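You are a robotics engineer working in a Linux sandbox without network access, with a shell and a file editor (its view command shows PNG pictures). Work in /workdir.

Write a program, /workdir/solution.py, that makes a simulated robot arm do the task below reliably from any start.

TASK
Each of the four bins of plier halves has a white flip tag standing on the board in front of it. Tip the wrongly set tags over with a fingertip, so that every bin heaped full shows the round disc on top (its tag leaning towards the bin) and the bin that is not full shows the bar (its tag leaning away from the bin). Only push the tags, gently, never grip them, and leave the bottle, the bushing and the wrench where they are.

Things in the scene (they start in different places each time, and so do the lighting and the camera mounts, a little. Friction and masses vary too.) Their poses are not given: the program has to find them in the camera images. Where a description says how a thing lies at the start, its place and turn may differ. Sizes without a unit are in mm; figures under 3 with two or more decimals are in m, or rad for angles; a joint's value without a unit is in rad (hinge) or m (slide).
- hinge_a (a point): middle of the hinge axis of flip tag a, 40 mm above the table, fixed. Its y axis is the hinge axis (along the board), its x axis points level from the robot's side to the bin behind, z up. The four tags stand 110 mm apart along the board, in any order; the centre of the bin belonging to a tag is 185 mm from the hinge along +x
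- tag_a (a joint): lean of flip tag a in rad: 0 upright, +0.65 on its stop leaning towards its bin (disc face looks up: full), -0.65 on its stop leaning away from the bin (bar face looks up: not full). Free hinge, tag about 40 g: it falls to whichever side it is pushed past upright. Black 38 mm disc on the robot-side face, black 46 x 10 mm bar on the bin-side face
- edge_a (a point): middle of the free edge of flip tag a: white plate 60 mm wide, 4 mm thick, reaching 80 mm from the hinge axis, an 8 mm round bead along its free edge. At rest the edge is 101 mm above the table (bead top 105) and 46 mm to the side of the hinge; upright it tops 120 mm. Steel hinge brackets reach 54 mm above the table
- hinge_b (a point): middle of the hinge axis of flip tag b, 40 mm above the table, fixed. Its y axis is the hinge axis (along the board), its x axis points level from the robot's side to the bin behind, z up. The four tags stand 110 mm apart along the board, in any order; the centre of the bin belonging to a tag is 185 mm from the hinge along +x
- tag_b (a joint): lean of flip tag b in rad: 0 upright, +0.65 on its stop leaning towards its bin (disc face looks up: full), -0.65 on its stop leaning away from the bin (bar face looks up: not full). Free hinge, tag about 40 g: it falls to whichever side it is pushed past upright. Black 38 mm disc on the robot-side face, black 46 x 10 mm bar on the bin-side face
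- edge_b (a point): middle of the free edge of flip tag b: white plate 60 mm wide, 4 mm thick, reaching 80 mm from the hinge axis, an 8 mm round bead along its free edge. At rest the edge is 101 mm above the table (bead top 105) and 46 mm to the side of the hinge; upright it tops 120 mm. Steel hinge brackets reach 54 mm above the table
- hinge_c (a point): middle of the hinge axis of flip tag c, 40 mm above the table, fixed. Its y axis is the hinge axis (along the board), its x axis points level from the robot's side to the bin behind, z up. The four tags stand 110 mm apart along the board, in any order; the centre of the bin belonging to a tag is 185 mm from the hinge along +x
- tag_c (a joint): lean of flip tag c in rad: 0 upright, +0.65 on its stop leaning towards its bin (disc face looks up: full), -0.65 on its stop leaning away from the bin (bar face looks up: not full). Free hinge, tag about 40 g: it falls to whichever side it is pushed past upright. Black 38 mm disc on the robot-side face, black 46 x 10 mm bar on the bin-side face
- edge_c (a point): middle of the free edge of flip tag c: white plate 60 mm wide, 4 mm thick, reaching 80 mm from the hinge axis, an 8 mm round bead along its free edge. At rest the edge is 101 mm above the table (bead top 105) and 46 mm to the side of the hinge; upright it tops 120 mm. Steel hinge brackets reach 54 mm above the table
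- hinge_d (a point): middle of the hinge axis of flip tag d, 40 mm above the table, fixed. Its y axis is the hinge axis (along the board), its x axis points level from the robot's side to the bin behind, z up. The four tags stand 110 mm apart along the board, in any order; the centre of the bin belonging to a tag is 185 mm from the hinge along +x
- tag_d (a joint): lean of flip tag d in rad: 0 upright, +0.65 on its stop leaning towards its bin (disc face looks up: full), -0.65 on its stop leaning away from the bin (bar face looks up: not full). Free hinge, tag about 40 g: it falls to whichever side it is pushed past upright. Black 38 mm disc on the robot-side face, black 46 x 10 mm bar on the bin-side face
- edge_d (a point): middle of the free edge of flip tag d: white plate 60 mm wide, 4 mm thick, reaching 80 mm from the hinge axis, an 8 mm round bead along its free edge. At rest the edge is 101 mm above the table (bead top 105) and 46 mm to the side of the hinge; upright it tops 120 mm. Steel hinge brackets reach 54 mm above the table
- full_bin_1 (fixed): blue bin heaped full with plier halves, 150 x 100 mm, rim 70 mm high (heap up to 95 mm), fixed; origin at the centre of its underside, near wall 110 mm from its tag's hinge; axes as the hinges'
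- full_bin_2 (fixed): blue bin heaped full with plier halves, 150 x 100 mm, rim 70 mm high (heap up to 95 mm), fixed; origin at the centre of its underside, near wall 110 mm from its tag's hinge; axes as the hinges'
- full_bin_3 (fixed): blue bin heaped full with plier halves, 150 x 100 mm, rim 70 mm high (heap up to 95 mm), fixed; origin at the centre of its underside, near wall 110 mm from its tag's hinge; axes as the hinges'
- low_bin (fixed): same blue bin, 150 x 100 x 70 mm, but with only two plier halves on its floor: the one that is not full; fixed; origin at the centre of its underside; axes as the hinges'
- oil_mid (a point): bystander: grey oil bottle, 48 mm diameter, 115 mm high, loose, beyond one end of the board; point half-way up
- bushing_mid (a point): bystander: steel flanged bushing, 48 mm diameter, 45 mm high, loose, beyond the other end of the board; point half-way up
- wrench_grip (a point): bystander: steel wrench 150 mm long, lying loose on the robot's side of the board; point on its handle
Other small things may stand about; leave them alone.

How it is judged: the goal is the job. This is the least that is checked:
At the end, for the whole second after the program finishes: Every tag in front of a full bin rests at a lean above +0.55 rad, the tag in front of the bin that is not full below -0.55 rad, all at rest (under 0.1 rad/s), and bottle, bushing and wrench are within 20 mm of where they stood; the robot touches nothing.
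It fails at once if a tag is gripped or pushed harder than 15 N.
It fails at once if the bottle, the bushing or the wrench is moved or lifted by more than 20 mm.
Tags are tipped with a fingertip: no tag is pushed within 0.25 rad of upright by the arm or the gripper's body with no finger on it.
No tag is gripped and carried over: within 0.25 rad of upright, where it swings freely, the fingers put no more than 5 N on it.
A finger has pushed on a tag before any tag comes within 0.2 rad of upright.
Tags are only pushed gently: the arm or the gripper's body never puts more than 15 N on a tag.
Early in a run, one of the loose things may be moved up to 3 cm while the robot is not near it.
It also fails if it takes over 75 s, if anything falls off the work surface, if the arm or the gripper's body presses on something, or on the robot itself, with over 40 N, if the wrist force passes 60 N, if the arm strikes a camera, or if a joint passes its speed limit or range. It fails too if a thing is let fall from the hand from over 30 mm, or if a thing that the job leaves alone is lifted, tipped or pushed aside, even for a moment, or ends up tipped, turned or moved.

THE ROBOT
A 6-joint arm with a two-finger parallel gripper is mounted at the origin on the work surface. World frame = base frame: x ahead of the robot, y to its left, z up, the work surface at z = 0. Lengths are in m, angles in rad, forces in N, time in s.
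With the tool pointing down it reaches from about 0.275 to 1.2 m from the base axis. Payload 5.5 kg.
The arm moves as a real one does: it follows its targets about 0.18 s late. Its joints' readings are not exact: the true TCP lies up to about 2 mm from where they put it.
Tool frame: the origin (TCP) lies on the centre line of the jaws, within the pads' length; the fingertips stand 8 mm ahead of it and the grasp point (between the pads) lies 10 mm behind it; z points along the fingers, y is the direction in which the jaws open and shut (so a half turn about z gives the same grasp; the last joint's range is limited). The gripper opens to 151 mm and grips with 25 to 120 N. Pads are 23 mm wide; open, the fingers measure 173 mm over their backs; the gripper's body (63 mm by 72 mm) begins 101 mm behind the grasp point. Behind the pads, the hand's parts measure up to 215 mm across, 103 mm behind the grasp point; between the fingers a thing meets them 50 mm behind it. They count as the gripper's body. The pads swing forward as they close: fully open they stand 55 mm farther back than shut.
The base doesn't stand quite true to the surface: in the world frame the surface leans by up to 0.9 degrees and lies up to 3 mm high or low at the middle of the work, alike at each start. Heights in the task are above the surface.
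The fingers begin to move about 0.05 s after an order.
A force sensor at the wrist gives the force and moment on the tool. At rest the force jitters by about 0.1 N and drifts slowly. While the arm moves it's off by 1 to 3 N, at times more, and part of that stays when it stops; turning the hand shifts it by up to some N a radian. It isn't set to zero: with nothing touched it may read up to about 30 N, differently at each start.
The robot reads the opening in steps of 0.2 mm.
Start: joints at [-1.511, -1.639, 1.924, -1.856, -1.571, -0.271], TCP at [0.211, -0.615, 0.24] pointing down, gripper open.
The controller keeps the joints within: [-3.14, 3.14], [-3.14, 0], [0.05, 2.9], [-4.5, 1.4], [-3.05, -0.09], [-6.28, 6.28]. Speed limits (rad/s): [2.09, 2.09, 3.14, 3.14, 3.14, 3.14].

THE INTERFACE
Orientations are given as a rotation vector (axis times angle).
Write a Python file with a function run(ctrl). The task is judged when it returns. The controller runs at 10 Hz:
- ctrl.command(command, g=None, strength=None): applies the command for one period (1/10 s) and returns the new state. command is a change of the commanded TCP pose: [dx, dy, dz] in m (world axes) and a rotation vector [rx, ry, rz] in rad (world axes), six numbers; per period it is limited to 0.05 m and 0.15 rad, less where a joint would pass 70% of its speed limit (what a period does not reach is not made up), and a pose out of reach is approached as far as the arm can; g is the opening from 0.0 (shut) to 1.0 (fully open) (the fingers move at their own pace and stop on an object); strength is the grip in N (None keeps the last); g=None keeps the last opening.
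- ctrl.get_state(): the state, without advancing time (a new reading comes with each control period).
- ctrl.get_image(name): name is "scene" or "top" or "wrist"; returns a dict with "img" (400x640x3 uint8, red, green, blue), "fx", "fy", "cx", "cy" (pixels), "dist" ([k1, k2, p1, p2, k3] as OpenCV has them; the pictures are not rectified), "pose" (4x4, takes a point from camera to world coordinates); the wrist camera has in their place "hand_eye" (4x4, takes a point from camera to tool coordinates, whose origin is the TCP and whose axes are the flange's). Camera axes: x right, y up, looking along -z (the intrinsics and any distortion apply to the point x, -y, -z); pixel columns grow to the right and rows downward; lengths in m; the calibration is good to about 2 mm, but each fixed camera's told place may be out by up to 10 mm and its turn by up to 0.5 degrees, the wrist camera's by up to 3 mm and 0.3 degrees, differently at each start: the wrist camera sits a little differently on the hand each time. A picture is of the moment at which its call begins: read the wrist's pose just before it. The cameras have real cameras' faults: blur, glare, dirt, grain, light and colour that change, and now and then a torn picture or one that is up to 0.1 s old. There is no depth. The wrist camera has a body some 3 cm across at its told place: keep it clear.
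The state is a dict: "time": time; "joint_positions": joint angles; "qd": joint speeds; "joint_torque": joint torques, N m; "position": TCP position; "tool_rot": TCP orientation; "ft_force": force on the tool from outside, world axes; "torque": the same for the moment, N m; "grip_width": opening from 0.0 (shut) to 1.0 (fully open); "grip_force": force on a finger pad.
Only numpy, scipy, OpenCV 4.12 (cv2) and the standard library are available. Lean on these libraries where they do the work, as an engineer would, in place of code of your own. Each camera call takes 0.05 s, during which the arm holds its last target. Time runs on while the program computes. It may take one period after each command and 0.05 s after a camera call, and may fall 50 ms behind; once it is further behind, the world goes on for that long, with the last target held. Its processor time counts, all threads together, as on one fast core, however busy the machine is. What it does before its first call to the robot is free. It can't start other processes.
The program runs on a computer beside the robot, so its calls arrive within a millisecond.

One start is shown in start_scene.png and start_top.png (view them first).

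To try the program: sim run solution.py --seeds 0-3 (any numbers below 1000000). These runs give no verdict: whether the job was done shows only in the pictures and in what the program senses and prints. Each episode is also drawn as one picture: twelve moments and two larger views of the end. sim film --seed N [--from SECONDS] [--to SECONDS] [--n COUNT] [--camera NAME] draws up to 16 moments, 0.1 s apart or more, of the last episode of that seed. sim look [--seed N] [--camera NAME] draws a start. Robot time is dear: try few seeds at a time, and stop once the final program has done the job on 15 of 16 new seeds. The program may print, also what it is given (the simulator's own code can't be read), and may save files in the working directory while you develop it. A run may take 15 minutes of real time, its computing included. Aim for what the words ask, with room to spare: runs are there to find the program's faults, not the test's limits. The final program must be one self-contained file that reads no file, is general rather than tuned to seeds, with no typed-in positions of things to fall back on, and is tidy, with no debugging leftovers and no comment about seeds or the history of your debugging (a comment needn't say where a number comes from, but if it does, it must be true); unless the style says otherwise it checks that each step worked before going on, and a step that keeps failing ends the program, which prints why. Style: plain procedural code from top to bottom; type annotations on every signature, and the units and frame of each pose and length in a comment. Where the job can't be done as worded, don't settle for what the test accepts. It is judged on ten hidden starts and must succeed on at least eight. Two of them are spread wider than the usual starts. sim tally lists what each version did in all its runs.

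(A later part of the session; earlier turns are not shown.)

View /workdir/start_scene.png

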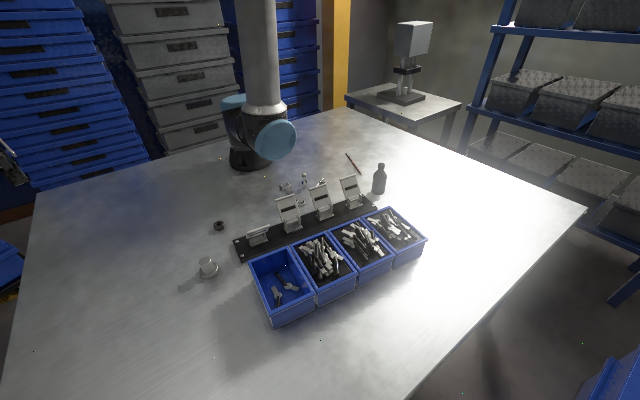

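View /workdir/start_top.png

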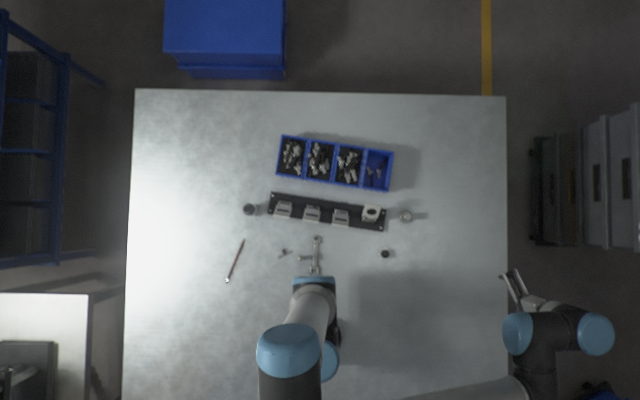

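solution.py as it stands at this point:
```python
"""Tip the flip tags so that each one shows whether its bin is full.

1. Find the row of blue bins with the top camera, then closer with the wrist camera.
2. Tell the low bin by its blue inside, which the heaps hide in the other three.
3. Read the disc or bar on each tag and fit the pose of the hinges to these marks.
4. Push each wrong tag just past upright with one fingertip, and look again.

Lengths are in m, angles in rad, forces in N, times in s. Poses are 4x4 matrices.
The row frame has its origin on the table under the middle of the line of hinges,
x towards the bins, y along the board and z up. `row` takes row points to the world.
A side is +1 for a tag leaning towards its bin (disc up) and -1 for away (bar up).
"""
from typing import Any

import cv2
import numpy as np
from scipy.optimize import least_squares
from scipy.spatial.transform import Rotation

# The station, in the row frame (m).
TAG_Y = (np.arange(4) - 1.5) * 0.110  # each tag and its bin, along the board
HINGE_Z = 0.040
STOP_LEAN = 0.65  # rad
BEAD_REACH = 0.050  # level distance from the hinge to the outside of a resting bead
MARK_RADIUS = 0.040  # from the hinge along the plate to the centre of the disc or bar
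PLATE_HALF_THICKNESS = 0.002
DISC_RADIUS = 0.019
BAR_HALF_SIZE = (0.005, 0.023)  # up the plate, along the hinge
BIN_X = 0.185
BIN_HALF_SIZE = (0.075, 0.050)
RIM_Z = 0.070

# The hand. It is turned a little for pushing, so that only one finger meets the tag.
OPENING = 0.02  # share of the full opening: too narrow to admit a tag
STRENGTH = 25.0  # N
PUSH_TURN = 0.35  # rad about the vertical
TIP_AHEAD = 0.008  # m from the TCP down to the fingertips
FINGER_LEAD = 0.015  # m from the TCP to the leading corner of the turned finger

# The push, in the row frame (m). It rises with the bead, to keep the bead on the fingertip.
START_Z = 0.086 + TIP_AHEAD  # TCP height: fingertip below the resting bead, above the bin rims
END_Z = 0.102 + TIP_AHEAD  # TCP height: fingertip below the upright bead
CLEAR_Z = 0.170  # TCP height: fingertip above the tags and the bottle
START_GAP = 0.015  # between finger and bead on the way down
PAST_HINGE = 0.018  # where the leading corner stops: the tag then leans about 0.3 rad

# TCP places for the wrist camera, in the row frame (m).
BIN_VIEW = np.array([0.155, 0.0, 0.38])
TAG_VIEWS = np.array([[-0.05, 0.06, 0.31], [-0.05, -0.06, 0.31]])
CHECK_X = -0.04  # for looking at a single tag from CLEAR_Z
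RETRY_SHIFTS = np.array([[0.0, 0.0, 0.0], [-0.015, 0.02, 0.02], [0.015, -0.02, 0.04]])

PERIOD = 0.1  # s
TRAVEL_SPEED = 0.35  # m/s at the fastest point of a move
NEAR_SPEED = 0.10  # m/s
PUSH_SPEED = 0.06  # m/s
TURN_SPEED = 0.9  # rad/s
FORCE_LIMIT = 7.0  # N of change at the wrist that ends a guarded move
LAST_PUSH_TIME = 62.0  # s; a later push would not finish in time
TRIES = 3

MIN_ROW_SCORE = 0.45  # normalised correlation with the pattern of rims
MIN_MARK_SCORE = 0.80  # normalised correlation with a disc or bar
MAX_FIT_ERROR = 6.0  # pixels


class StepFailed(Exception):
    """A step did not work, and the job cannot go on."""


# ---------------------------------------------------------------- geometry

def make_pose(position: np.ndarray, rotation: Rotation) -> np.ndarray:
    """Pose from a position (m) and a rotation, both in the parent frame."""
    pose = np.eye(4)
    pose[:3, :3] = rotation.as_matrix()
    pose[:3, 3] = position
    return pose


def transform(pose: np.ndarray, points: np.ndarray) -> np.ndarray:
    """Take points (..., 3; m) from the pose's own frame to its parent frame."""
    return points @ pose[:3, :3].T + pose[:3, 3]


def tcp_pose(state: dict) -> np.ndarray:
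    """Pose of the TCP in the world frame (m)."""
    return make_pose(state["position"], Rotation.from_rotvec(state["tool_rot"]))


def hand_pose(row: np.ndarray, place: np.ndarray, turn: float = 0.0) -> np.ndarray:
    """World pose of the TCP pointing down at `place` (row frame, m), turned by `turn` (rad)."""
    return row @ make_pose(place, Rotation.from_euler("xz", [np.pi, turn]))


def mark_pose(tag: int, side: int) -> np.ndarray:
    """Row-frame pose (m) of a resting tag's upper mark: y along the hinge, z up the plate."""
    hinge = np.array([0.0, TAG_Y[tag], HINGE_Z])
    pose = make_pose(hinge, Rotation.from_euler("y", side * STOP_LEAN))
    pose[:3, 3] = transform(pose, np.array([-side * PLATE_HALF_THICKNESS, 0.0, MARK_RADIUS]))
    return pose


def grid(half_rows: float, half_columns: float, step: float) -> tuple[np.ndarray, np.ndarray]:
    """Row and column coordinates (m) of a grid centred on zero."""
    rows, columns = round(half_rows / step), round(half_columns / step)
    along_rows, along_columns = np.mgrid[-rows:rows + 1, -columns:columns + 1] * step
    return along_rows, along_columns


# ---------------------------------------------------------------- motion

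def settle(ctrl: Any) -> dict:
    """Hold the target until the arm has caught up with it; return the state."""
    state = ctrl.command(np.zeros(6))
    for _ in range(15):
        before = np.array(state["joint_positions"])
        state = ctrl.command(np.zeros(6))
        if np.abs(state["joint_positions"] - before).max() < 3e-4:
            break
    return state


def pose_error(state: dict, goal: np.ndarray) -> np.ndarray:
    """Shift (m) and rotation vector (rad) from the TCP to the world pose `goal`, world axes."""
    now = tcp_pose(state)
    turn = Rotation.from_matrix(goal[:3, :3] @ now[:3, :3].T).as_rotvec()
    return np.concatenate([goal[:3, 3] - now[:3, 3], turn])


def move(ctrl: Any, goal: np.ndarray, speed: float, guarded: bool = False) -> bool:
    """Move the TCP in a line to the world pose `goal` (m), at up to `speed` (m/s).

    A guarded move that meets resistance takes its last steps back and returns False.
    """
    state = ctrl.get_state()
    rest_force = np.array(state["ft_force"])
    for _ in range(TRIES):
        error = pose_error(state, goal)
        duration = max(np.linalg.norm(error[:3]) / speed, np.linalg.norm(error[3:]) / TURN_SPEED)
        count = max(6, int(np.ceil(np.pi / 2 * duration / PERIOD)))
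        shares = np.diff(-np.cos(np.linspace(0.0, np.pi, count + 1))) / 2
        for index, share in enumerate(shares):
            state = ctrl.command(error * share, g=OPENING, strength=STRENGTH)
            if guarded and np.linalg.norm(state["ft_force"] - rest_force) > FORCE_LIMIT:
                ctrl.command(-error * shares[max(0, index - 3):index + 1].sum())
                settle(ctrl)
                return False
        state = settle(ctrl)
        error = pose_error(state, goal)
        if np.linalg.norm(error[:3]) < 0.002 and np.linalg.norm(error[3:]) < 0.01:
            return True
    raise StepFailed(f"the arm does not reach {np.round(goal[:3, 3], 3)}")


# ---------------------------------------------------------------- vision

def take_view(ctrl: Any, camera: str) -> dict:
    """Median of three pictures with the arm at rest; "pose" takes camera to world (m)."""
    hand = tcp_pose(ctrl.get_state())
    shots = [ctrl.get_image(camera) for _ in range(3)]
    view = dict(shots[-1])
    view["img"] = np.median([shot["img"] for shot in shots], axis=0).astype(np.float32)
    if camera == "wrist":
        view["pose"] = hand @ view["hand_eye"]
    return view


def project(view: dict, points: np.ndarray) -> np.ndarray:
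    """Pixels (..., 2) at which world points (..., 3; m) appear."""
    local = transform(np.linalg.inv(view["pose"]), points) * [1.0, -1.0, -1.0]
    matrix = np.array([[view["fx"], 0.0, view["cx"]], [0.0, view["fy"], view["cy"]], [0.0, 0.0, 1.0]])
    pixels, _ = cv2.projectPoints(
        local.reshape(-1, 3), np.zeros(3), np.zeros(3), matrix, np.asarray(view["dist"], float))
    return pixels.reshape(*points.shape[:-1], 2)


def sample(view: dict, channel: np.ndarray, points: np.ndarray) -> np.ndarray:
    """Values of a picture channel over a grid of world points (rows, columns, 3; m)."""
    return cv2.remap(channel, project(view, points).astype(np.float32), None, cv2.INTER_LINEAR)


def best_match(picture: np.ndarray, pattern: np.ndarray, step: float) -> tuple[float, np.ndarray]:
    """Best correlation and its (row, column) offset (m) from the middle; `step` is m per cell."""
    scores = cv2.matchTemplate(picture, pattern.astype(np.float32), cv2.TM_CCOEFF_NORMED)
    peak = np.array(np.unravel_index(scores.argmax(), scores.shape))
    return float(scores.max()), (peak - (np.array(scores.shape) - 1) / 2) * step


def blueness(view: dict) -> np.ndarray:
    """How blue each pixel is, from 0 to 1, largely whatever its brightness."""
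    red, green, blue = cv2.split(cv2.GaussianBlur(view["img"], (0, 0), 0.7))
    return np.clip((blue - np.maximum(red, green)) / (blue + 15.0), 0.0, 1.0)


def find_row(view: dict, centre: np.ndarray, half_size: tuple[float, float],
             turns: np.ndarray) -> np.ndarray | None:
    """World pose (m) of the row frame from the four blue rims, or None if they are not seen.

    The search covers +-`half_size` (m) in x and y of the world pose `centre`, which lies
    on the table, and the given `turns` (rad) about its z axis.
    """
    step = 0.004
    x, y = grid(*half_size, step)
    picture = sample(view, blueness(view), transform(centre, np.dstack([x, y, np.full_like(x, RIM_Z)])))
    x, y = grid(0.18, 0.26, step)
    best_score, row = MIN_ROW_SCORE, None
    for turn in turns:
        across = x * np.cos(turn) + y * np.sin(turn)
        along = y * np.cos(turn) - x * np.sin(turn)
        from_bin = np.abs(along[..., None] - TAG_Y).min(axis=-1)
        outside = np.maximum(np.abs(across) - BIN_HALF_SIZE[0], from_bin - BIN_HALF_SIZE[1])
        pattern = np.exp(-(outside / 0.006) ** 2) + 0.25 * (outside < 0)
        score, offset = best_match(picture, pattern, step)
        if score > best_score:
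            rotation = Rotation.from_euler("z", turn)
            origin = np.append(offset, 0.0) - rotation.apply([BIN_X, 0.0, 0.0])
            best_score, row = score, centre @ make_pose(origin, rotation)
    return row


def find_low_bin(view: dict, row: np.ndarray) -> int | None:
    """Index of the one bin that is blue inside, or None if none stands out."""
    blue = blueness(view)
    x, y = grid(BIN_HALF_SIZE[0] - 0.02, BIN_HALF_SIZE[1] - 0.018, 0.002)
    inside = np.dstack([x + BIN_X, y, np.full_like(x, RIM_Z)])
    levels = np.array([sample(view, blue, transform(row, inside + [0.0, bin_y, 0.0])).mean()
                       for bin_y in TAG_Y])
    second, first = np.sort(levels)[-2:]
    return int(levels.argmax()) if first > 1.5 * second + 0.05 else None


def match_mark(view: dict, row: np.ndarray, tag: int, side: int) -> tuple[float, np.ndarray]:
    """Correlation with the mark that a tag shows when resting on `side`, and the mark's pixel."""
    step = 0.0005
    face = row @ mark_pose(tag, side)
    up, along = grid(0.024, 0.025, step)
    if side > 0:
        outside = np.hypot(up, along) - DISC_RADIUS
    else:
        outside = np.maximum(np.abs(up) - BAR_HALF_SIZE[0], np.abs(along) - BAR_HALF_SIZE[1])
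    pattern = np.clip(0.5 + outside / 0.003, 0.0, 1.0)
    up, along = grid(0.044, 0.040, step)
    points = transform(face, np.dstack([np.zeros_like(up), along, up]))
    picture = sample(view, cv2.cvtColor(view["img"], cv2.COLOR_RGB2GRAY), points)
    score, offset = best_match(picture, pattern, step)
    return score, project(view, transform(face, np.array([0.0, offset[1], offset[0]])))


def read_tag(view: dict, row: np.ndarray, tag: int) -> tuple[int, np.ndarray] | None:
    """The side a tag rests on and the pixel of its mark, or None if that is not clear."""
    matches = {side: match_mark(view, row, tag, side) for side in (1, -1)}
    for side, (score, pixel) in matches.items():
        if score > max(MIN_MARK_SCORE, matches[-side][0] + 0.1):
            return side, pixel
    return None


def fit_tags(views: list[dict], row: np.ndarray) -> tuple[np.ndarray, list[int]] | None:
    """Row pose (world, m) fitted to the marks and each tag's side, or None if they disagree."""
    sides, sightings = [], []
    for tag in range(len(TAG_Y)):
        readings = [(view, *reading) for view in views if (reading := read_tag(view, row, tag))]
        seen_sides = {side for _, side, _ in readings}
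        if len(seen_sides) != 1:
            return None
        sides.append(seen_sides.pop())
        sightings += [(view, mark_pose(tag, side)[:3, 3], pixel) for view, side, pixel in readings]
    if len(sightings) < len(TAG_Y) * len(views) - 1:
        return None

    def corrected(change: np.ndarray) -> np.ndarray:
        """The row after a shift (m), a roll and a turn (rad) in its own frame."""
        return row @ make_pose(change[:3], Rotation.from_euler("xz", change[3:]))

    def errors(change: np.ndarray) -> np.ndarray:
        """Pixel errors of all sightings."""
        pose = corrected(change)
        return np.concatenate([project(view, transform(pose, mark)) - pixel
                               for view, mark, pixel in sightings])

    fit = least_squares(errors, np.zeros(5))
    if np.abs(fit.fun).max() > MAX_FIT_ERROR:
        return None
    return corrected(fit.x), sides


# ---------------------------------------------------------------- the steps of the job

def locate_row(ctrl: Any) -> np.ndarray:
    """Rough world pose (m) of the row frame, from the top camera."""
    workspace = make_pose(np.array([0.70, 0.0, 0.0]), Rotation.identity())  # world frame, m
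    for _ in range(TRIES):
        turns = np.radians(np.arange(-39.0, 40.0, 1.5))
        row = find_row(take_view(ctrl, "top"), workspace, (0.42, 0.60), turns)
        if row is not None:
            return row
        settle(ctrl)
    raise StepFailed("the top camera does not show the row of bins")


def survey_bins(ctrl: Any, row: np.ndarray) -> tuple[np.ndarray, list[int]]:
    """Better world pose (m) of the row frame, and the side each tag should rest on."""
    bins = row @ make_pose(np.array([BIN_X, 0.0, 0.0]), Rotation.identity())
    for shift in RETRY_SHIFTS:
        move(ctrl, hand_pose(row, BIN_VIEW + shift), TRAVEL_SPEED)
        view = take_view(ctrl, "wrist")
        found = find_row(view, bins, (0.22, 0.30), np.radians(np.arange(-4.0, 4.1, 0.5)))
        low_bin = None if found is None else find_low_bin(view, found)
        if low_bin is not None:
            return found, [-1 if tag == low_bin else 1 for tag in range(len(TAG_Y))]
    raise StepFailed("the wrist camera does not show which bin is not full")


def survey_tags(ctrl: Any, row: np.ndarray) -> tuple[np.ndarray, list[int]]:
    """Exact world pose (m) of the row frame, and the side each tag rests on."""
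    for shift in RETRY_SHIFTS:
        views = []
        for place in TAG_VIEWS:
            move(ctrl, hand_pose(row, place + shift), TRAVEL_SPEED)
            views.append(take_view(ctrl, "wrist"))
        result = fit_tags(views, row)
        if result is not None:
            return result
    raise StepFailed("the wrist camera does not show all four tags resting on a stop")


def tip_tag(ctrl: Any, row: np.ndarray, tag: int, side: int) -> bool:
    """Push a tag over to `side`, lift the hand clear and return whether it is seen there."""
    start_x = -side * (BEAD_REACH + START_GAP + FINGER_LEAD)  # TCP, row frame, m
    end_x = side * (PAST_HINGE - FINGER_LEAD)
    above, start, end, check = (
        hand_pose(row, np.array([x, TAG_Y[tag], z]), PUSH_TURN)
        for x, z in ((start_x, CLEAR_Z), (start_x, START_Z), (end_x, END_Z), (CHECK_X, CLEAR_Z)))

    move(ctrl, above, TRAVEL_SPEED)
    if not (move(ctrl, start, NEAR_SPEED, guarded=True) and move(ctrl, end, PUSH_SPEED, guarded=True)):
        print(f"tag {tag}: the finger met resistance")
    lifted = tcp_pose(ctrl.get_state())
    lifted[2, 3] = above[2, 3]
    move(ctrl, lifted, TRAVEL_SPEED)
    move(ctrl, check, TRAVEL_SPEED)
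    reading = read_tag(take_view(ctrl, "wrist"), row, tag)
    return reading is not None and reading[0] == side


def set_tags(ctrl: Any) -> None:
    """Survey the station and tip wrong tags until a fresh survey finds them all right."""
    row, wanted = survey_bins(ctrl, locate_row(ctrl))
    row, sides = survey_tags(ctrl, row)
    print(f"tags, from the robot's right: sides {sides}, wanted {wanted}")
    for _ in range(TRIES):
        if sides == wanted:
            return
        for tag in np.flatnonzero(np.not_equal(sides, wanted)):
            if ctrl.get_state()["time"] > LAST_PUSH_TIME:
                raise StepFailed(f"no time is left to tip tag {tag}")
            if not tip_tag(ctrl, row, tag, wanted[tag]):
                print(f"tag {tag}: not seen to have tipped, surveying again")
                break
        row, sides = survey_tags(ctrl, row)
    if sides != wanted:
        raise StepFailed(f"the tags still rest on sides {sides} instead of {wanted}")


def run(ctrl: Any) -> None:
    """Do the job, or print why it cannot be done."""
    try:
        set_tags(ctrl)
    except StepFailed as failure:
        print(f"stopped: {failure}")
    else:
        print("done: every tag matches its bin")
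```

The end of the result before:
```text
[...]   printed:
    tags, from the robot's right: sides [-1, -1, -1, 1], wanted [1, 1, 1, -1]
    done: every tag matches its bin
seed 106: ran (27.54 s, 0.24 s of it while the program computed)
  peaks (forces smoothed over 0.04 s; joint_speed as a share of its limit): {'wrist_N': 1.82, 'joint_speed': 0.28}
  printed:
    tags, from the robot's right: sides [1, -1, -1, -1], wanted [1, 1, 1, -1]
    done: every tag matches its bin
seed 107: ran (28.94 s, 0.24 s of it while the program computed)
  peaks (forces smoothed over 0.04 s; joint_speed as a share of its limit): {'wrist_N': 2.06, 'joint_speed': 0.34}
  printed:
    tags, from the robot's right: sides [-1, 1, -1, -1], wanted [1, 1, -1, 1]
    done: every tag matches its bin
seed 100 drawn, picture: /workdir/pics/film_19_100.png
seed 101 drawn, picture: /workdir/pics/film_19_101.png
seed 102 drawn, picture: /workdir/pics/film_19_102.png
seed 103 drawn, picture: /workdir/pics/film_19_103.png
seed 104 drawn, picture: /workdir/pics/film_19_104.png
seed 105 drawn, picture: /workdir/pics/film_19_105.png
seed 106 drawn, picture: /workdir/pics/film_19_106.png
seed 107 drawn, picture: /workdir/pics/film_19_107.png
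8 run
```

```bash
cd /workdir; sim film --seed 104 --from 34.5 --to 41 --n 16 --camera wrist; sim film --seed 105 --from 34.5 --to 41 --n 16 --camera wrist; ls -t pics | head -3
```

```text
picture: /workdir/pics/part_2_104.png
picture: /workdir/pics/part_3_105.png
part_3_105.png
part_2_104.png
film_19_107.png
```

View /workdir/pics/part_2_104.png

View /workdir/pics/part_3_105.png

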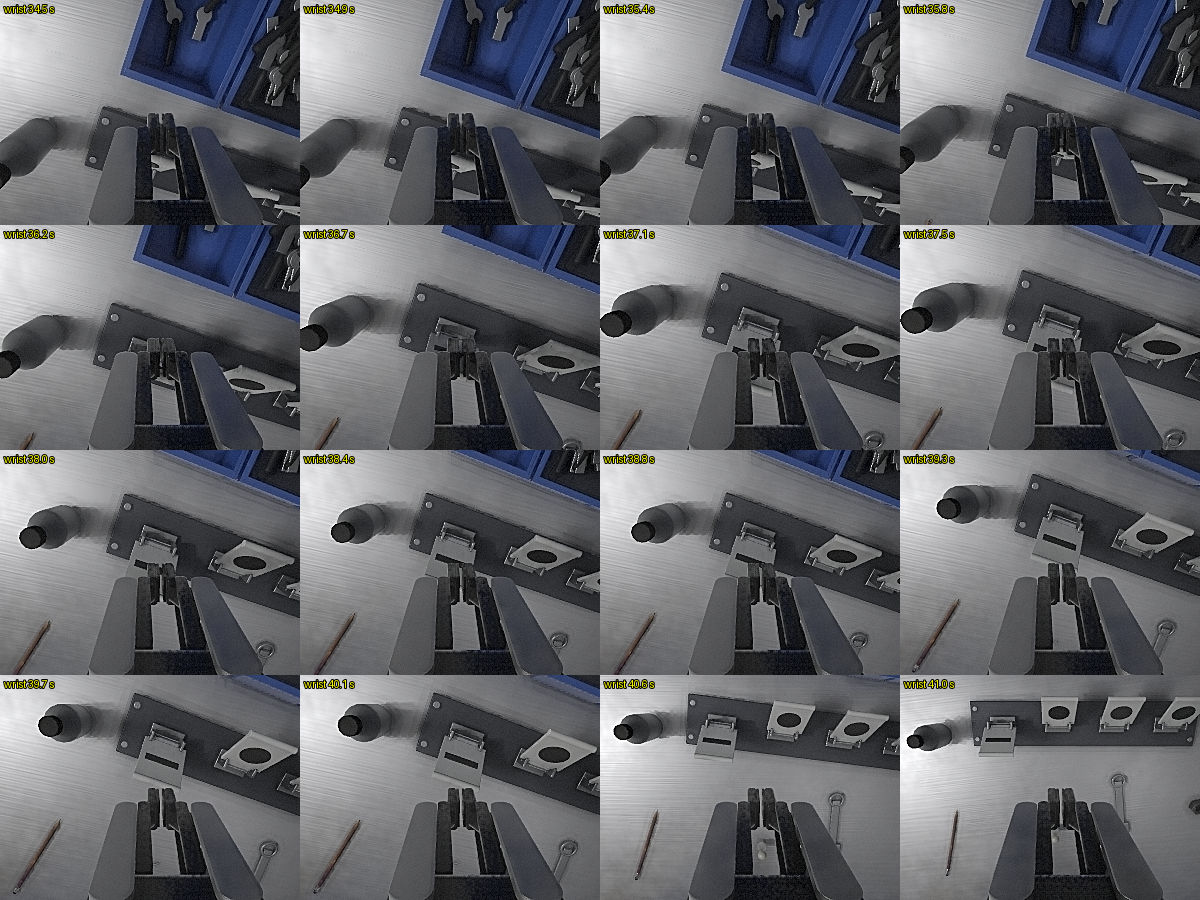

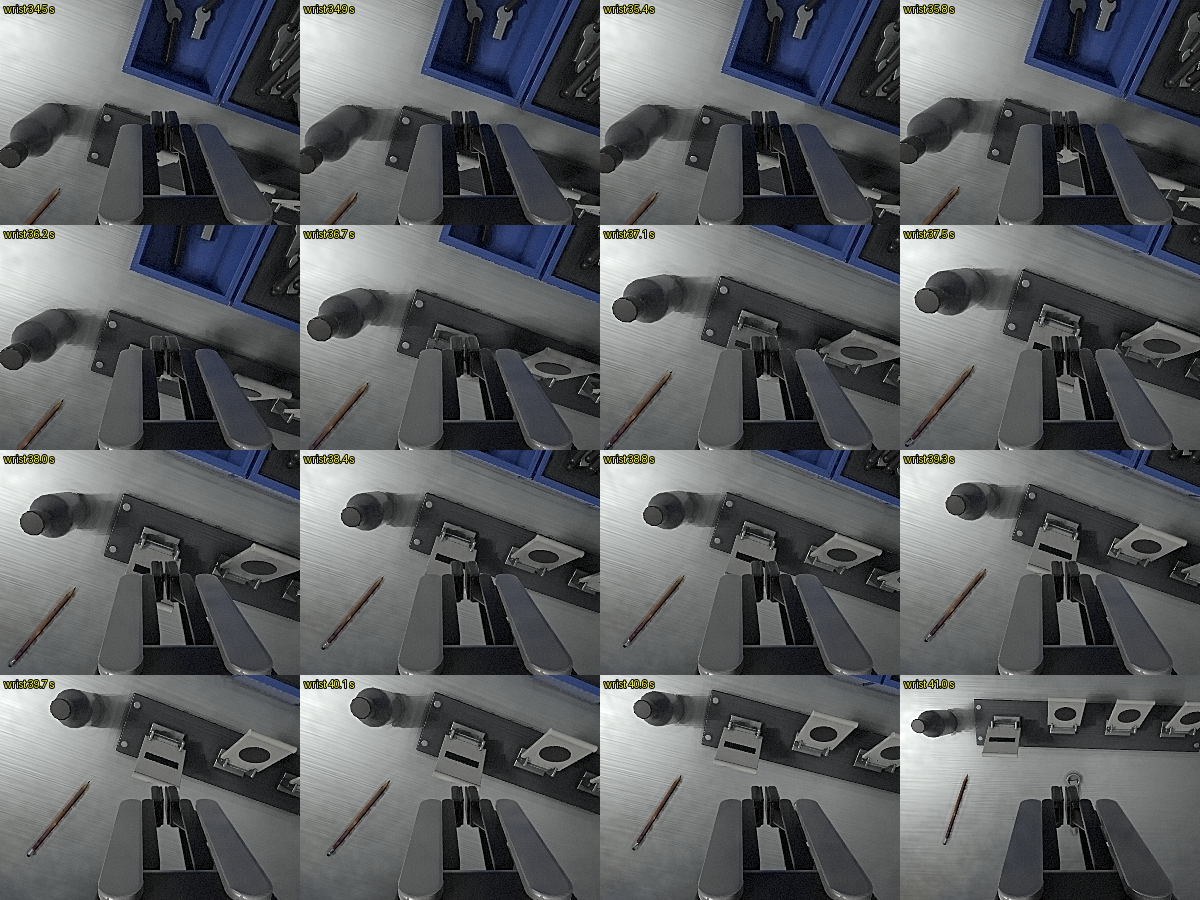

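```bash
cd /workdir; python3 - <<'E'
s=open('solution.py').read()
def r(a,b):
    global s
    assert s.count(a)==1,a
    s=s.replace(a,b)
i=s.index("# The push, in the row");j=s.index("# TCP places for the wrist")
s=s[:i]+"""# The push, as (x, z) of the fingertip's leading corner in the row frame (m), towards the bin;
# x is mirrored for the other way. The first leg climbs more steeply than the bead does, so that
# friction helps the tag up instead of jamming it.
PUSH_PATH = np.array([
    [-0.062, 0.075],  # 12 mm short of the resting bead, above the height of the bin rims
    [-0.035, 0.097],  # the tag leans about -0.4 rad
    [0.018, 0.102],  # the tag leans at least +0.3 rad and falls on by itself
])
CLEAR_Z = 0.170  # TCP height (row frame, m) with the fingertips above the tags and the bottle

"""+s[j:]
r("BEAD_REACH = 0.050  # level distance from the hinge to the outside of a resting bead\n","")
i=s.index("    start_x = -side");j=s.index("        print(f\"tag {tag}: the finger met")
s=s[:i]+"""    # TCP places in the row frame (m).
    path = [np.array([side * (x - FINGER_LEAD), TAG_Y[tag], z + TIP_AHEAD]) for x, z in PUSH_PATH]
    above = hand_pose(row, np.array([path[0][0], TAG_Y[tag], CLEAR_Z]), PUSH_TURN)
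    check = hand_pose(row, np.array([CHECK_X, TAG_Y[tag], CLEAR_Z]), PUSH_TURN)

    move(ctrl, above, TRAVEL_SPEED)
    for place, speed in zip(path, (NEAR_SPEED, PUSH_SPEED, PUSH_SPEED)):
        if not move(ctrl, hand_pose(row, place, PUSH_TURN), speed, guarded=True):
            print(f"tag {tag}: the finger met resistance")
            break
"""+s[s.index("    lifted = tcp_pose"):]
open('solution.py','w').write(s)
E
sed -i "s/print(' guarded'/print(s.T);print(' guarded'/" dev/mk.sh; sh dev/mk.sh; rm -f dev/v_*; sim run dev/dbg.py --seeds 104-105
```

```text
seed 104: ran (47.36 s, 0.26 s of it while the program computed)
  peaks (forces smoothed over 0.04 s; joint_speed as a share of its limit): {'wrist_N': 1.83, 'joint_speed': 0.32}
  printed:
     row 0.76 [ 0.528  -0.0087  0.    ] -0.105
     row 0.74 [ 0.5431 -0.0183  0.    ] -0.105
     blue [0.0324 0.0295 0.0311 0.3515]
     fit [-0.0005  0.0023  0.0003 -0.0113  0.0014] err 1.46
    tags, from the robot's right: sides [-1, -1, -1, 1], wanted [1, 1, 1, -1]
     fit [ 0.0006 -0.0006 -0.0002 -0.0084  0.008 ] err 1.47
    done: every tag matches its bin
     marks: worst right 0.80 best wrong 0.48
    [[0.2946 0.413  0.3814 0.375  0.3405 0.3982 0.9951 0.9919 0.9962 0.9961 0.9953 0.3706 0.867  0.9947 0.9941 0.9959 0.995  0.9965 0.3913 0.43  ]
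     [0.9927 0.9937 0.9942 0.9914 0.9935 0.9905 0.4333 0.3525 0.4142 0.4087 0.437  0.8029 0.4204 0.4482 0.4712 0.4735 0.4839 0.444  0.9893 0.9489]]
     guarded [(11.0, 0.9), (12.4, 0.8), (14.2, 0.8), (19.8, 0.8), (21.2, 0.8), (23.0, 1.0), (28.6, 1.8), (30.0, 0.6), (31.8, 1.3), (37.4, 1.2), (38.8, 0.8), (40.6, 0.9)]
seed 105: ran (47.76 s, 0.26 s of it while the program computed)
  peaks (forces smoothed over 0.04 s; joint_speed as a share of its limit): {'wrist_N': 1.82, 'joint_speed': 0.33}
  printed:
     row 0.80 [0.503 0.048 0.   ] 0.0
     row 0.78 [0.495  0.0288 0.    ] 0.017
     blue [0.0178 0.0142 0.0116 0.3203]
     fit [-0.0003  0.0025  0.     -0.0046 -0.0034] err 1.75
    tags, from the robot's right: sides [-1, -1, -1, 1], wanted [1, 1, 1, -1]
     fit [ 0.0008 -0.     -0.0004 -0.0006  0.0085] err 1.94
    done: every tag matches its bin
     marks: worst right 0.98 best wrong 0.49
    [[0.4582 0.4089 0.3497 0.3638 0.294  0.3779 0.9963 0.9942 0.997  0.9956 0.9958 0.3186 0.9923 0.9954 0.9953 0.9953 0.9955 0.9955 0.3398 0.3195]
     [0.9901 0.993  0.9936 0.9912 0.9932 0.9918 0.42   0.3428 0.4096 0.3935 0.4589 0.9916 0.4206 0.4822 0.4902 0.4827 0.4106 0.3653 0.9906 0.9836]]
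     guarded [(11.3, 1.0), (12.7, 1.1), (14.5, 0.8), (20.0, 1.0), (21.4, 0.9), (23.2, 0.6), (28.8, 1.1), (30.2, 1.0), (32.0, 1.5), (37.7, 0.9), (39.1, 0.7), (40.9, 1.0)]
seed 104 drawn, picture: /workdir/pics/film_21_104.png
seed 105 drawn, picture: /workdir/pics/film_21_105.png
2 run
```

```bash
cd /workdir/dev; python3 -c "
import pickle,glob,cv2,numpy as np
o=[]
for f in sorted(glob.glob('v_*')):
  V=pickle.load(open(f,'rb'));o.append(np.hstack([V[i]['img'] for i in (7,9)]))
cv2.imwrite('m.png',np.vstack(o)[...,::-1])"
```

View /workdir/dev/m.png

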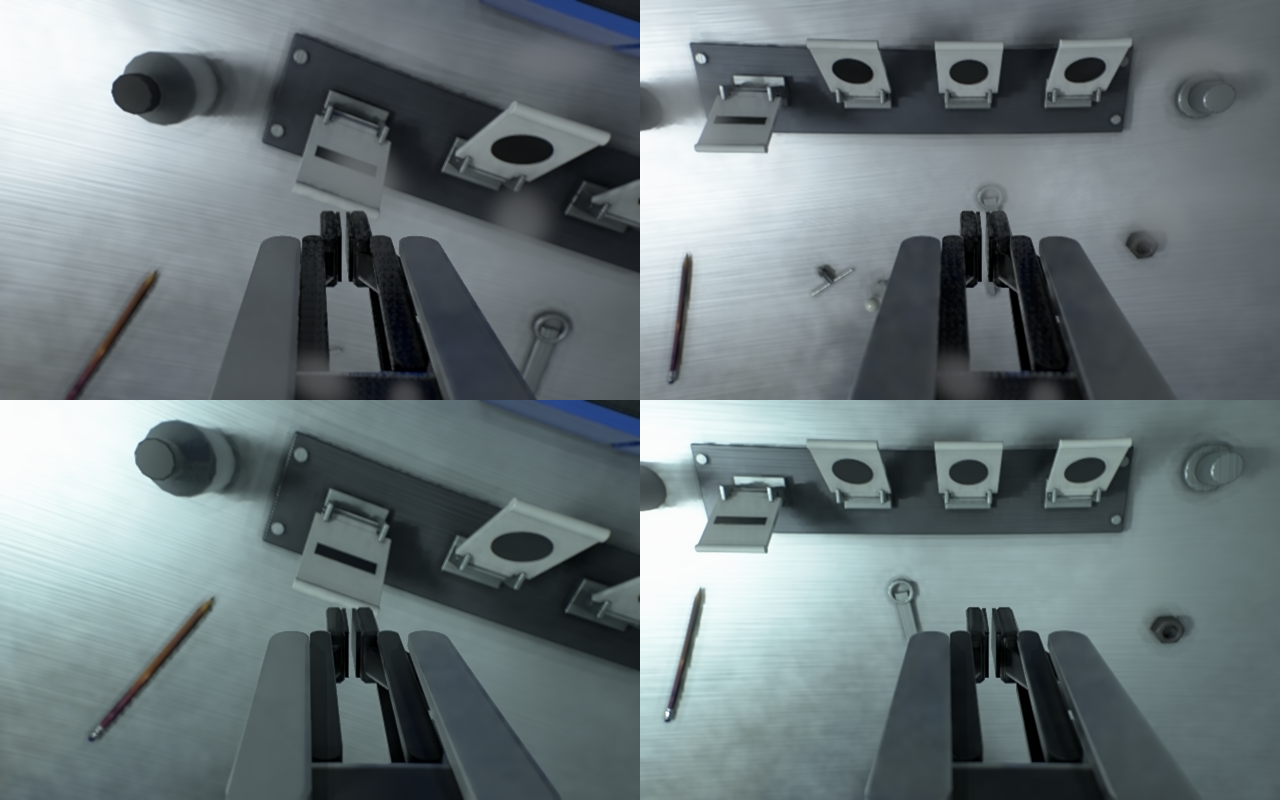

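```bash
cd /workdir; python3 - <<'E'
s=open('solution.py').read()
def r(a,b):
    global s
    assert s.count(a)==1,a
    s=s.replace(a,b)
r("    check = hand_pose(row, np.array([CHECK_X, TAG_Y[tag], CLEAR_Z]), PUSH_TURN)\n","")
r("""    above = hand_pose(row, np.array([path[0][0], TAG_Y[tag], CLEAR_Z]), PUSH_TURN)
""","""    above = hand_pose(row, np.array([path[0][0], TAG_Y[tag], CLEAR_Z]), PUSH_TURN)  # world, m
""")
r("""    move(ctrl, check, TRAVEL_SPEED)
    reading = read_tag(take_view(ctrl, "wrist"), row, tag)
    return reading is not None and reading[0] == side
""",'''

def look_at_tag(ctrl: Any, row: np.ndarray, tag: int) -> int | None:
    """The side a tag rests on, seen from just above it, or None if that stays unclear."""
    place = np.array([CHECK_X, TAG_Y[tag], CLEAR_Z])  # TCP, row frame, m
    for shift in RETRY_SHIFTS:
        move(ctrl, hand_pose(row, place + shift, PUSH_TURN), TRAVEL_SPEED)
        reading = read_tag(take_view(ctrl, "wrist"), row, tag)
        if reading is not None:
            return reading[0]
    return None
''')
r('''side: int) -> bool:
    """Push a tag over to `side`, lift the hand clear and return whether it is seen there."""''','''side: int) -> None:
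    """Push a tag over to `side` and lift the hand clear."""''')
r("""            if not tip_tag(ctrl, row, tag, wanted[tag]):
""","""            tip_tag(ctrl, row, tag, wanted[tag])
            if look_at_tag(ctrl, row, tag) != wanted[tag]:
""")
r("    lifted = tcp_pose(ctrl.get_state())\n","    lifted = tcp_pose(ctrl.get_state())  # world, m\n")
r("    # TCP places in the row frame (m).\n","    # TCP places along the push, in the row frame (m).\n")
r("MIN_MARK_SCORE = 0.80","MIN_MARK_SCORE = 0.72")
r("len(views) - 1:","len(views) - 2:")
r("LAST_PUSH_TIME = 62.0","LAST_PUSH_TIME = 58.0")
r("RETRY_SHIFTS = np","# Added to a viewing place to look past glare or dirt on the lens.\nRETRY_SHIFTS = np")
open('solution.py','w').write(s)
E
cd dev; python3 - <<'E'
import sys;sys.path.insert(0,'..')
from solution import *;import pickle,glob
for f,(a,b) in zip(sorted(glob.glob('g_*')),[((90,361),(307,167)),((38,343),(311,168))]):
    d=pickle.load(open(f,'rb'))
    q=least_squares(lambda p:np.r_[project(d['w'][3],p)-a,project(d['scene2'],p)-b],[.3,0,.04]);print(q.x,q.fun,d['c'])
E
cd ..; sim run solution.py --seeds 200-207
```

```text
[0.31929303 0.05454296 0.07143316] [-0.46114327  0.10017227 -1.98948384  1.76450726] (np.float32(0.7908075), np.float64(0.5372776569898999), np.float64(-0.009059623967556878), np.float64(-0.15707963267948966))
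[0.29519182 0.08426067 0.02958106] [-0.04610497  0.01756551 -0.18344509  0.21984258] (np.float32(0.75563633), np.float64(0.5165827006458454), np.float64(-0.03785265443929007), np.float64(-0.1308996938995747))
seed 200: ran (29.86 s, 0.26 s of it while the program computed)
  peaks (forces smoothed over 0.04 s; joint_speed as a share of its limit): {'wrist_N': 1.83, 'joint_speed': 0.31}
  printed:
    tags, from the robot's right: sides [-1, 1, -1, -1], wanted [-1, 1, 1, 1]
    done: every tag matches its bin
seed 201: ran (29.77 s, 0.28 s of it while the program computed)
  peaks (forces smoothed over 0.04 s; joint_speed as a share of its limit): {'wrist_N': 1.82, 'joint_speed': 0.31}
  printed:
    tags, from the robot's right: sides [-1, -1, 1, -1], wanted [1, 1, 1, -1]
    done: every tag matches its bin
seed 202: ran (47.78 s, 0.28 s of it while the program computed)
  peaks (forces smoothed over 0.04 s; joint_speed as a share of its limit): {'wrist_N': 1.83, 'joint_speed': 0.32}
  printed:
    tags, from the robot's right: sides [1, -1, -1, -1], wanted [-1, 1, 1, 1]
    done: every tag matches its bin
seed 203: ran (29.69 s, 0.29 s of it while the program computed)
  peaks (forces smoothed over 0.04 s; joint_speed as a share of its limit): {'wrist_N': 1.86, 'joint_speed': 0.32}
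  printed:
    tags, from the robot's right: sides [-1, -1, -1, 1], wanted [-1, 1, 1, 1]
    done: every tag matches its bin
seed 204: ran (30.62 s, 0.23 s of it while the program computed)
  peaks (forces smoothed over 0.04 s; joint_speed as a share of its limit): {'wrist_N': 1.83, 'joint_speed': 0.35}
  printed:
    tags, from the robot's right: sides [-1, 1, -1, -1], wanted [1, 1, -1, 1]
    done: every tag matches its bin
seed 205: ran (29.86 s, 0.26 s of it while the program computed)
  peaks (forces smoothed over 0.04 s; joint_speed as a share of its limit): {'wrist_N': 1.83, 'joint_speed': 0.33}
  printed:
    tags, from the robot's right: sides [-1, -1, 1, -1], wanted [1, 1, 1, -1]
    done: every tag matches its bin
seed 206: ran (29.35 s, 0.25 s of it while the program computed)
  peaks (forces smoothed over 0.04 s; joint_speed as a share of its limit): {'wrist_N': 1.82, 'joint_speed': 0.28}
  printed:
    tags, from the robot's right: sides [1, -1, -1, -1], wanted [1, -1, 1, 1]
    done: every tag matches its bin
seed 207: ran (29.55 s, 0.25 s of it while the program computed)
  peaks (forces smoothed over 0.04 s; joint_speed as a share of its limit): {'wrist_N': 1.81, 'joint_speed': 0.32}
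  printed:
    tags, from the robot's right: sides [-1, 1, -1, -1], wanted [1, 1, 1, -1]
    done: every tag matches its bin
seed 200 drawn, picture: /workdir/pics/film_29_200.png
seed 201 drawn, picture: /workdir/pics/film_29_201.png
seed 202 drawn, picture: /workdir/pics/film_29_202.png
seed 203 drawn, picture: /workdir/pics/film_29_203.png
seed 204 drawn, picture: /workdir/pics/film_29_204.png
seed 205 drawn, picture: /workdir/pics/film_29_205.png
seed 206 drawn, picture: /workdir/pics/film_29_206.png
seed 207 drawn, picture: /workdir/pics/film_29_207.png
8 run
```

```bash
cd /workdir/dev; python3 - <<'E'
import sys;sys.path.insert(0,'..')
from solution import *;import pickle,glob
d=pickle.load(open(sorted(glob.glob('g_*'))[2],'rb'))
q=least_squares(lambda p:np.r_[project(d['w'][0],p)-(350,358),project(d['w'][3],p)-(163,321)],[.3,0,.04]);print(q.x,q.fun,d['c'])
E
cd ..; sim run solution.py --seeds 208-215 | grep -v drawn; python3 - <<'E'
import cv2,glob,numpy as np
o=[]
for s in range(200,216):
    f=sorted(glob.glob(f'pics/film_*_{s}.png'))[-1];im=cv2.imread(f);b=im[675:]
    t=np.hstack([cv2.resize(b[0:260,:600],(420,182)),cv2.resize(b[90:330,730:1070],(258,182))]);cv2.putText(t,str(s),(5,175),0,.6,(0,0,255),2);o.append(t)
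cv2.imwrite('dev/m.png',np.vstack([np.hstack(o[i:i+2]) for i in range(0,16,2)]))
E
sim tally
```

View /workdir/dev/m.png

```text
[0.31363257 0.06819581 0.05688227] [-0.44917693  1.8999367   0.24062563 -1.23264426] (np.float32(0.7931376), np.float64(0.5085827006458454), np.float64(0.11785265443929102), np.float64(0.1308996938995747))
seed 208: ran (29.34 s, 0.24 s of it while the program computed)
  peaks (forces smoothed over 0.04 s; joint_speed as a share of its limit): {'wrist_N': 1.81, 'joint_speed': 0.29}
  printed:
    tags, from the robot's right: sides [1, -1, -1, -1], wanted [1, -1, 1, 1]
    done: every tag matches its bin
seed 209: ran (29.75 s, 0.25 s of it while the program computed)
  peaks (forces smoothed over 0.04 s; joint_speed as a share of its limit): {'wrist_N': 1.83, 'joint_speed': 0.33}
  printed:
    tags, from the robot's right: sides [-1, -1, -1, 1], wanted [1, 1, -1, 1]
    done: every tag matches its bin
seed 210: ran (30.26 s, 0.26 s of it while the program computed)
  peaks (forces smoothed over 0.04 s; joint_speed as a share of its limit): {'wrist_N': 1.82, 'joint_speed': 0.32}
  printed:
    tags, from the robot's right: sides [-1, 1, -1, -1], wanted [1, 1, 1, -1]
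    done: every tag matches its bin
seed 211: ran (29.74 s, 0.24 s of it while the program computed)
  peaks (forces smoothed over 0.04 s; joint_speed as a share of its limit): {'wrist_N': 1.82, 'joint_speed': 0.31}
  printed:
    tags, from the robot's right: sides [-1, -1, 1, -1], wanted [-1, 1, 1, 1]
    done: every tag matches its bin
seed 212: ran (29.15 s, 0.25 s of it while the program computed)
  peaks (forces smoothed over 0.04 s; joint_speed as a share of its limit): {'wrist_N': 1.82, 'joint_speed': 0.28}
  printed:
    tags, from the robot's right: sides [1, -1, -1, -1], wanted [1, 1, 1, -1]
    done: every tag matches its bin
seed 213: ran (47.64 s, 0.24 s of it while the program computed)
  peaks (forces smoothed over 0.04 s; joint_speed as a share of its limit): {'wrist_N': 1.83, 'joint_speed': 0.34}
  printed:
    tags, from the robot's right: sides [-1, -1, 1, -1], wanted [1, 1, -1, 1]
    done: every tag matches its bin
seed 214: ran (30.04 s, 0.24 s of it while the program computed)
  peaks (forces smoothed over 0.04 s; joint_speed as a share of its limit): {'wrist_N': 1.82, 'joint_speed': 0.33}
  printed:
    tags, from the robot's right: sides [1, -1, -1, -1], wanted [1, -1, 1, 1]
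    done: every tag matches its bin
seed 215: ran (29.26 s, 0.26 s of it while the program computed)
  peaks (forces smoothed over 0.04 s; joint_speed as a share of its limit): {'wrist_N': 1.81, 'joint_speed': 0.28}
  printed:
    tags, from the robot's right: sides [-1, 1, -1, -1], wanted [-1, 1, 1, 1]
    done: every tag matches its bin
8 run
version 1, dev/probe.py: 1 runs, on seeds 0; peak wrist force 0 N, highest fall 0 mm, largest shift of a thing to be left alone 0 mm
version 2, dev/gather.py: 3 runs, on seeds 0-2; peak wrist force 2 N, highest fall 0 mm, largest shift of a thing to be left alone 0 mm
version 3, dev/dbg.py: 2 runs, on seeds 0-1; peak wrist force 2 N, highest fall 0 mm, largest shift of a thing to be left alone 0 mm
version 4, dev/geo.py: 1 runs, on seeds 2; peak wrist force 1 N, highest fall 0 mm, largest shift of a thing to be left alone 0 mm
version 5, dev/dbg.py: 4 runs, on seeds 10-13; peak wrist force 2 N, highest fall 0 mm, largest shift of a thing to be left alone 0 mm
version 6, solution.py: 8 runs, on seeds 100-107; peak wrist force 3 N, highest fall 0 mm, largest shift of a thing to be left alone 0 mm
version 7, dev/dbg.py: 2 runs, on seeds 104-105; peak wrist force 2 N, highest fall 0 mm, largest shift of a thing to be left alone 0 mm
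version 8, solution.py as it stands: 16 runs, on seeds 200-215; peak wrist force 2 N, highest fall 0 mm, largest shift of a thing to be left alone 0 mm
```

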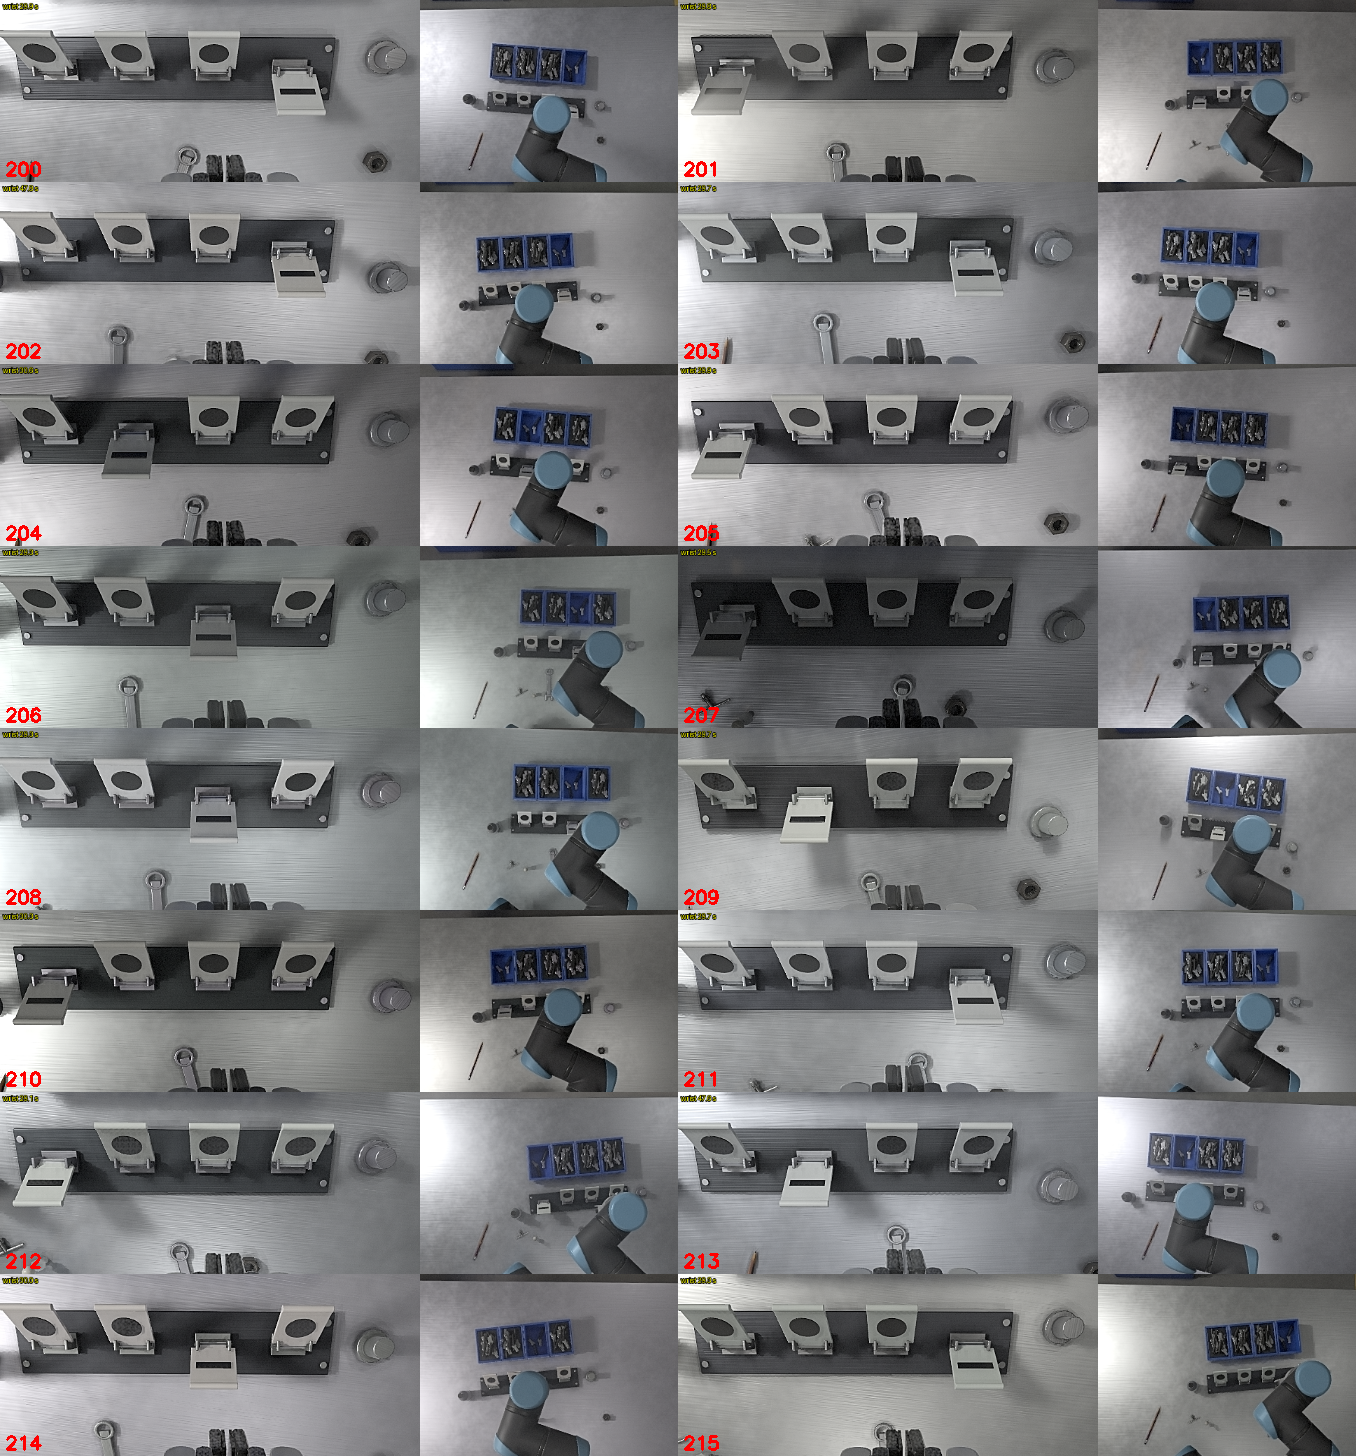

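```bash
cd /workdir; sed -n 1,72p solution.py; sed -n '/^def tip_tag/,$p' solution.py
```

```text
"""Tip the flip tags so that each one shows whether its bin is full.

1. Find the row of blue bins with the top camera, then closer with the wrist camera.
2. Tell the low bin by its blue inside, which the heaps hide in the other three.
3. Read the disc or bar on each tag and fit the pose of the hinges to these marks.
4. Push each wrong tag just past upright with one fingertip, and look again.

Lengths are in m, angles in rad, forces in N, times in s. Poses are 4x4 matrices.
The row frame has its origin on the table under the middle of the line of hinges,
x towards the bins, y along the board and z up. `row` takes row points to the world.
A side is +1 for a tag leaning towards its bin (disc up) and -1 for away (bar up).
"""
from typing import Any

import cv2
import numpy as np
from scipy.optimize import least_squares
from scipy.spatial.transform import Rotation

# The station, in the row frame (m).
TAG_Y = (np.arange(4) - 1.5) * 0.110  # each tag and its bin, along the board
HINGE_Z = 0.040
STOP_LEAN = 0.65  # rad
MARK_RADIUS = 0.040  # from the hinge along the plate to the centre of the disc or bar
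PLATE_HALF_THICKNESS = 0.002
DISC_RADIUS = 0.019
BAR_HALF_SIZE = (0.005, 0.023)  # up the plate, along the hinge
BIN_X = 0.185
BIN_HALF_SIZE = (0.075, 0.050)
RIM_Z = 0.070

# The hand. It is turned a little for pushing, so that only one finger meets the tag.
OPENING = 0.02  # share of the full opening: too narrow to admit a tag
STRENGTH = 25.0  # N
PUSH_TURN = 0.35  # rad about the vertical
TIP_AHEAD = 0.008  # m from the TCP down to the fingertips
FINGER_LEAD = 0.015  # m from the TCP to the leading corner of the turned finger

# The push, as (x, z) of the fingertip's leading corner in the row frame (m), towards the bin;
# x is mirrored for the other way. The first leg climbs more steeply than the bead does, so that
# friction helps the tag up instead of jamming it.
PUSH_PATH = np.array([
    [-0.062, 0.075],  # 12 mm short of the resting bead, above the height of the bin rims
    [-0.035, 0.097],  # the tag leans about -0.4 rad
    [0.018, 0.102],  # the tag leans at least +0.3 rad and falls on by itself
])
CLEAR_Z = 0.170  # TCP height (row frame, m) with the fingertips above the tags and the bottle

# TCP places for the wrist camera, in the row frame (m).
BIN_VIEW = np.array([0.155, 0.0, 0.38])
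TAG_VIEWS = np.array([[-0.05, 0.06, 0.31], [-0.05, -0.06, 0.31]])
CHECK_X = -0.04  # for looking at a single tag from CLEAR_Z
# Added to a viewing place to look past glare or dirt on the lens.
RETRY_SHIFTS = np.array([[0.0, 0.0, 0.0], [-0.015, 0.02, 0.02], [0.015, -0.02, 0.04]])

PERIOD = 0.1  # s
TRAVEL_SPEED = 0.35  # m/s at the fastest point of a move
NEAR_SPEED = 0.10  # m/s
PUSH_SPEED = 0.06  # m/s
TURN_SPEED = 0.9  # rad/s
FORCE_LIMIT = 7.0  # N of change at the wrist that ends a guarded move
LAST_PUSH_TIME = 58.0  # s; a later push would not finish in time
TRIES = 3

MIN_ROW_SCORE = 0.45  # normalised correlation with the pattern of rims
MIN_MARK_SCORE = 0.72  # normalised correlation with a disc or bar
MAX_FIT_ERROR = 6.0  # pixels


class StepFailed(Exception):
    """A step did not work, and the job cannot go on."""

def tip_tag(ctrl: Any, row: np.ndarray, tag: int, side: int) -> None:
    """Push a tag over to `side` and lift the hand clear."""
    # TCP places along the push, in the row frame (m).
    path = [np.array([side * (x - FINGER_LEAD), TAG_Y[tag], z + TIP_AHEAD]) for x, z in PUSH_PATH]
    above = hand_pose(row, np.array([path[0][0], TAG_Y[tag], CLEAR_Z]), PUSH_TURN)  # world, m

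    move(ctrl, above, TRAVEL_SPEED)
    for place, speed in zip(path, (NEAR_SPEED, PUSH_SPEED, PUSH_SPEED)):
        if not move(ctrl, hand_pose(row, place, PUSH_TURN), speed, guarded=True):
            print(f"tag {tag}: the finger met resistance")
            break
    lifted = tcp_pose(ctrl.get_state())  # world, m
    lifted[2, 3] = above[2, 3]
    move(ctrl, lifted, TRAVEL_SPEED)


def look_at_tag(ctrl: Any, row: np.ndarray, tag: int) -> int | None:
    """The side a tag rests on, seen from just above it, or None if that stays unclear."""
    place = np.array([CHECK_X, TAG_Y[tag], CLEAR_Z])  # TCP, row frame, m
    for shift in RETRY_SHIFTS:
        move(ctrl, hand_pose(row, place + shift, PUSH_TURN), TRAVEL_SPEED)
        reading = read_tag(take_view(ctrl, "wrist"), row, tag)
        if reading is not None:
            return reading[0]
    return None


def set_tags(ctrl: Any) -> None:
    """Survey the station and tip wrong tags until a fresh survey finds them all right."""
    row, wanted = survey_bins(ctrl, locate_row(ctrl))
    row, sides = survey_tags(ctrl, row)
    print(f"tags, from the robot's right: sides {sides}, wanted {wanted}")
    for _ in range(TRIES):
        if sides == wanted:
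            return
        for tag in np.flatnonzero(np.not_equal(sides, wanted)):
            if ctrl.get_state()["time"] > LAST_PUSH_TIME:
                raise StepFailed(f"no time is left to tip tag {tag}")
            tip_tag(ctrl, row, tag, wanted[tag])
            if look_at_tag(ctrl, row, tag) != wanted[tag]:
                print(f"tag {tag}: not seen to have tipped, surveying again")
                break
        row, sides = survey_tags(ctrl, row)
    if sides != wanted:
        raise StepFailed(f"the tags still rest on sides {sides} instead of {wanted}")


def run(ctrl: Any) -> None:
    """Do the job, or print why it cannot be done."""
    try:
        set_tags(ctrl)
    except StepFailed as failure:
        print(f"stopped: {failure}")
    else:
        print("done: every tag matches its bin")
```

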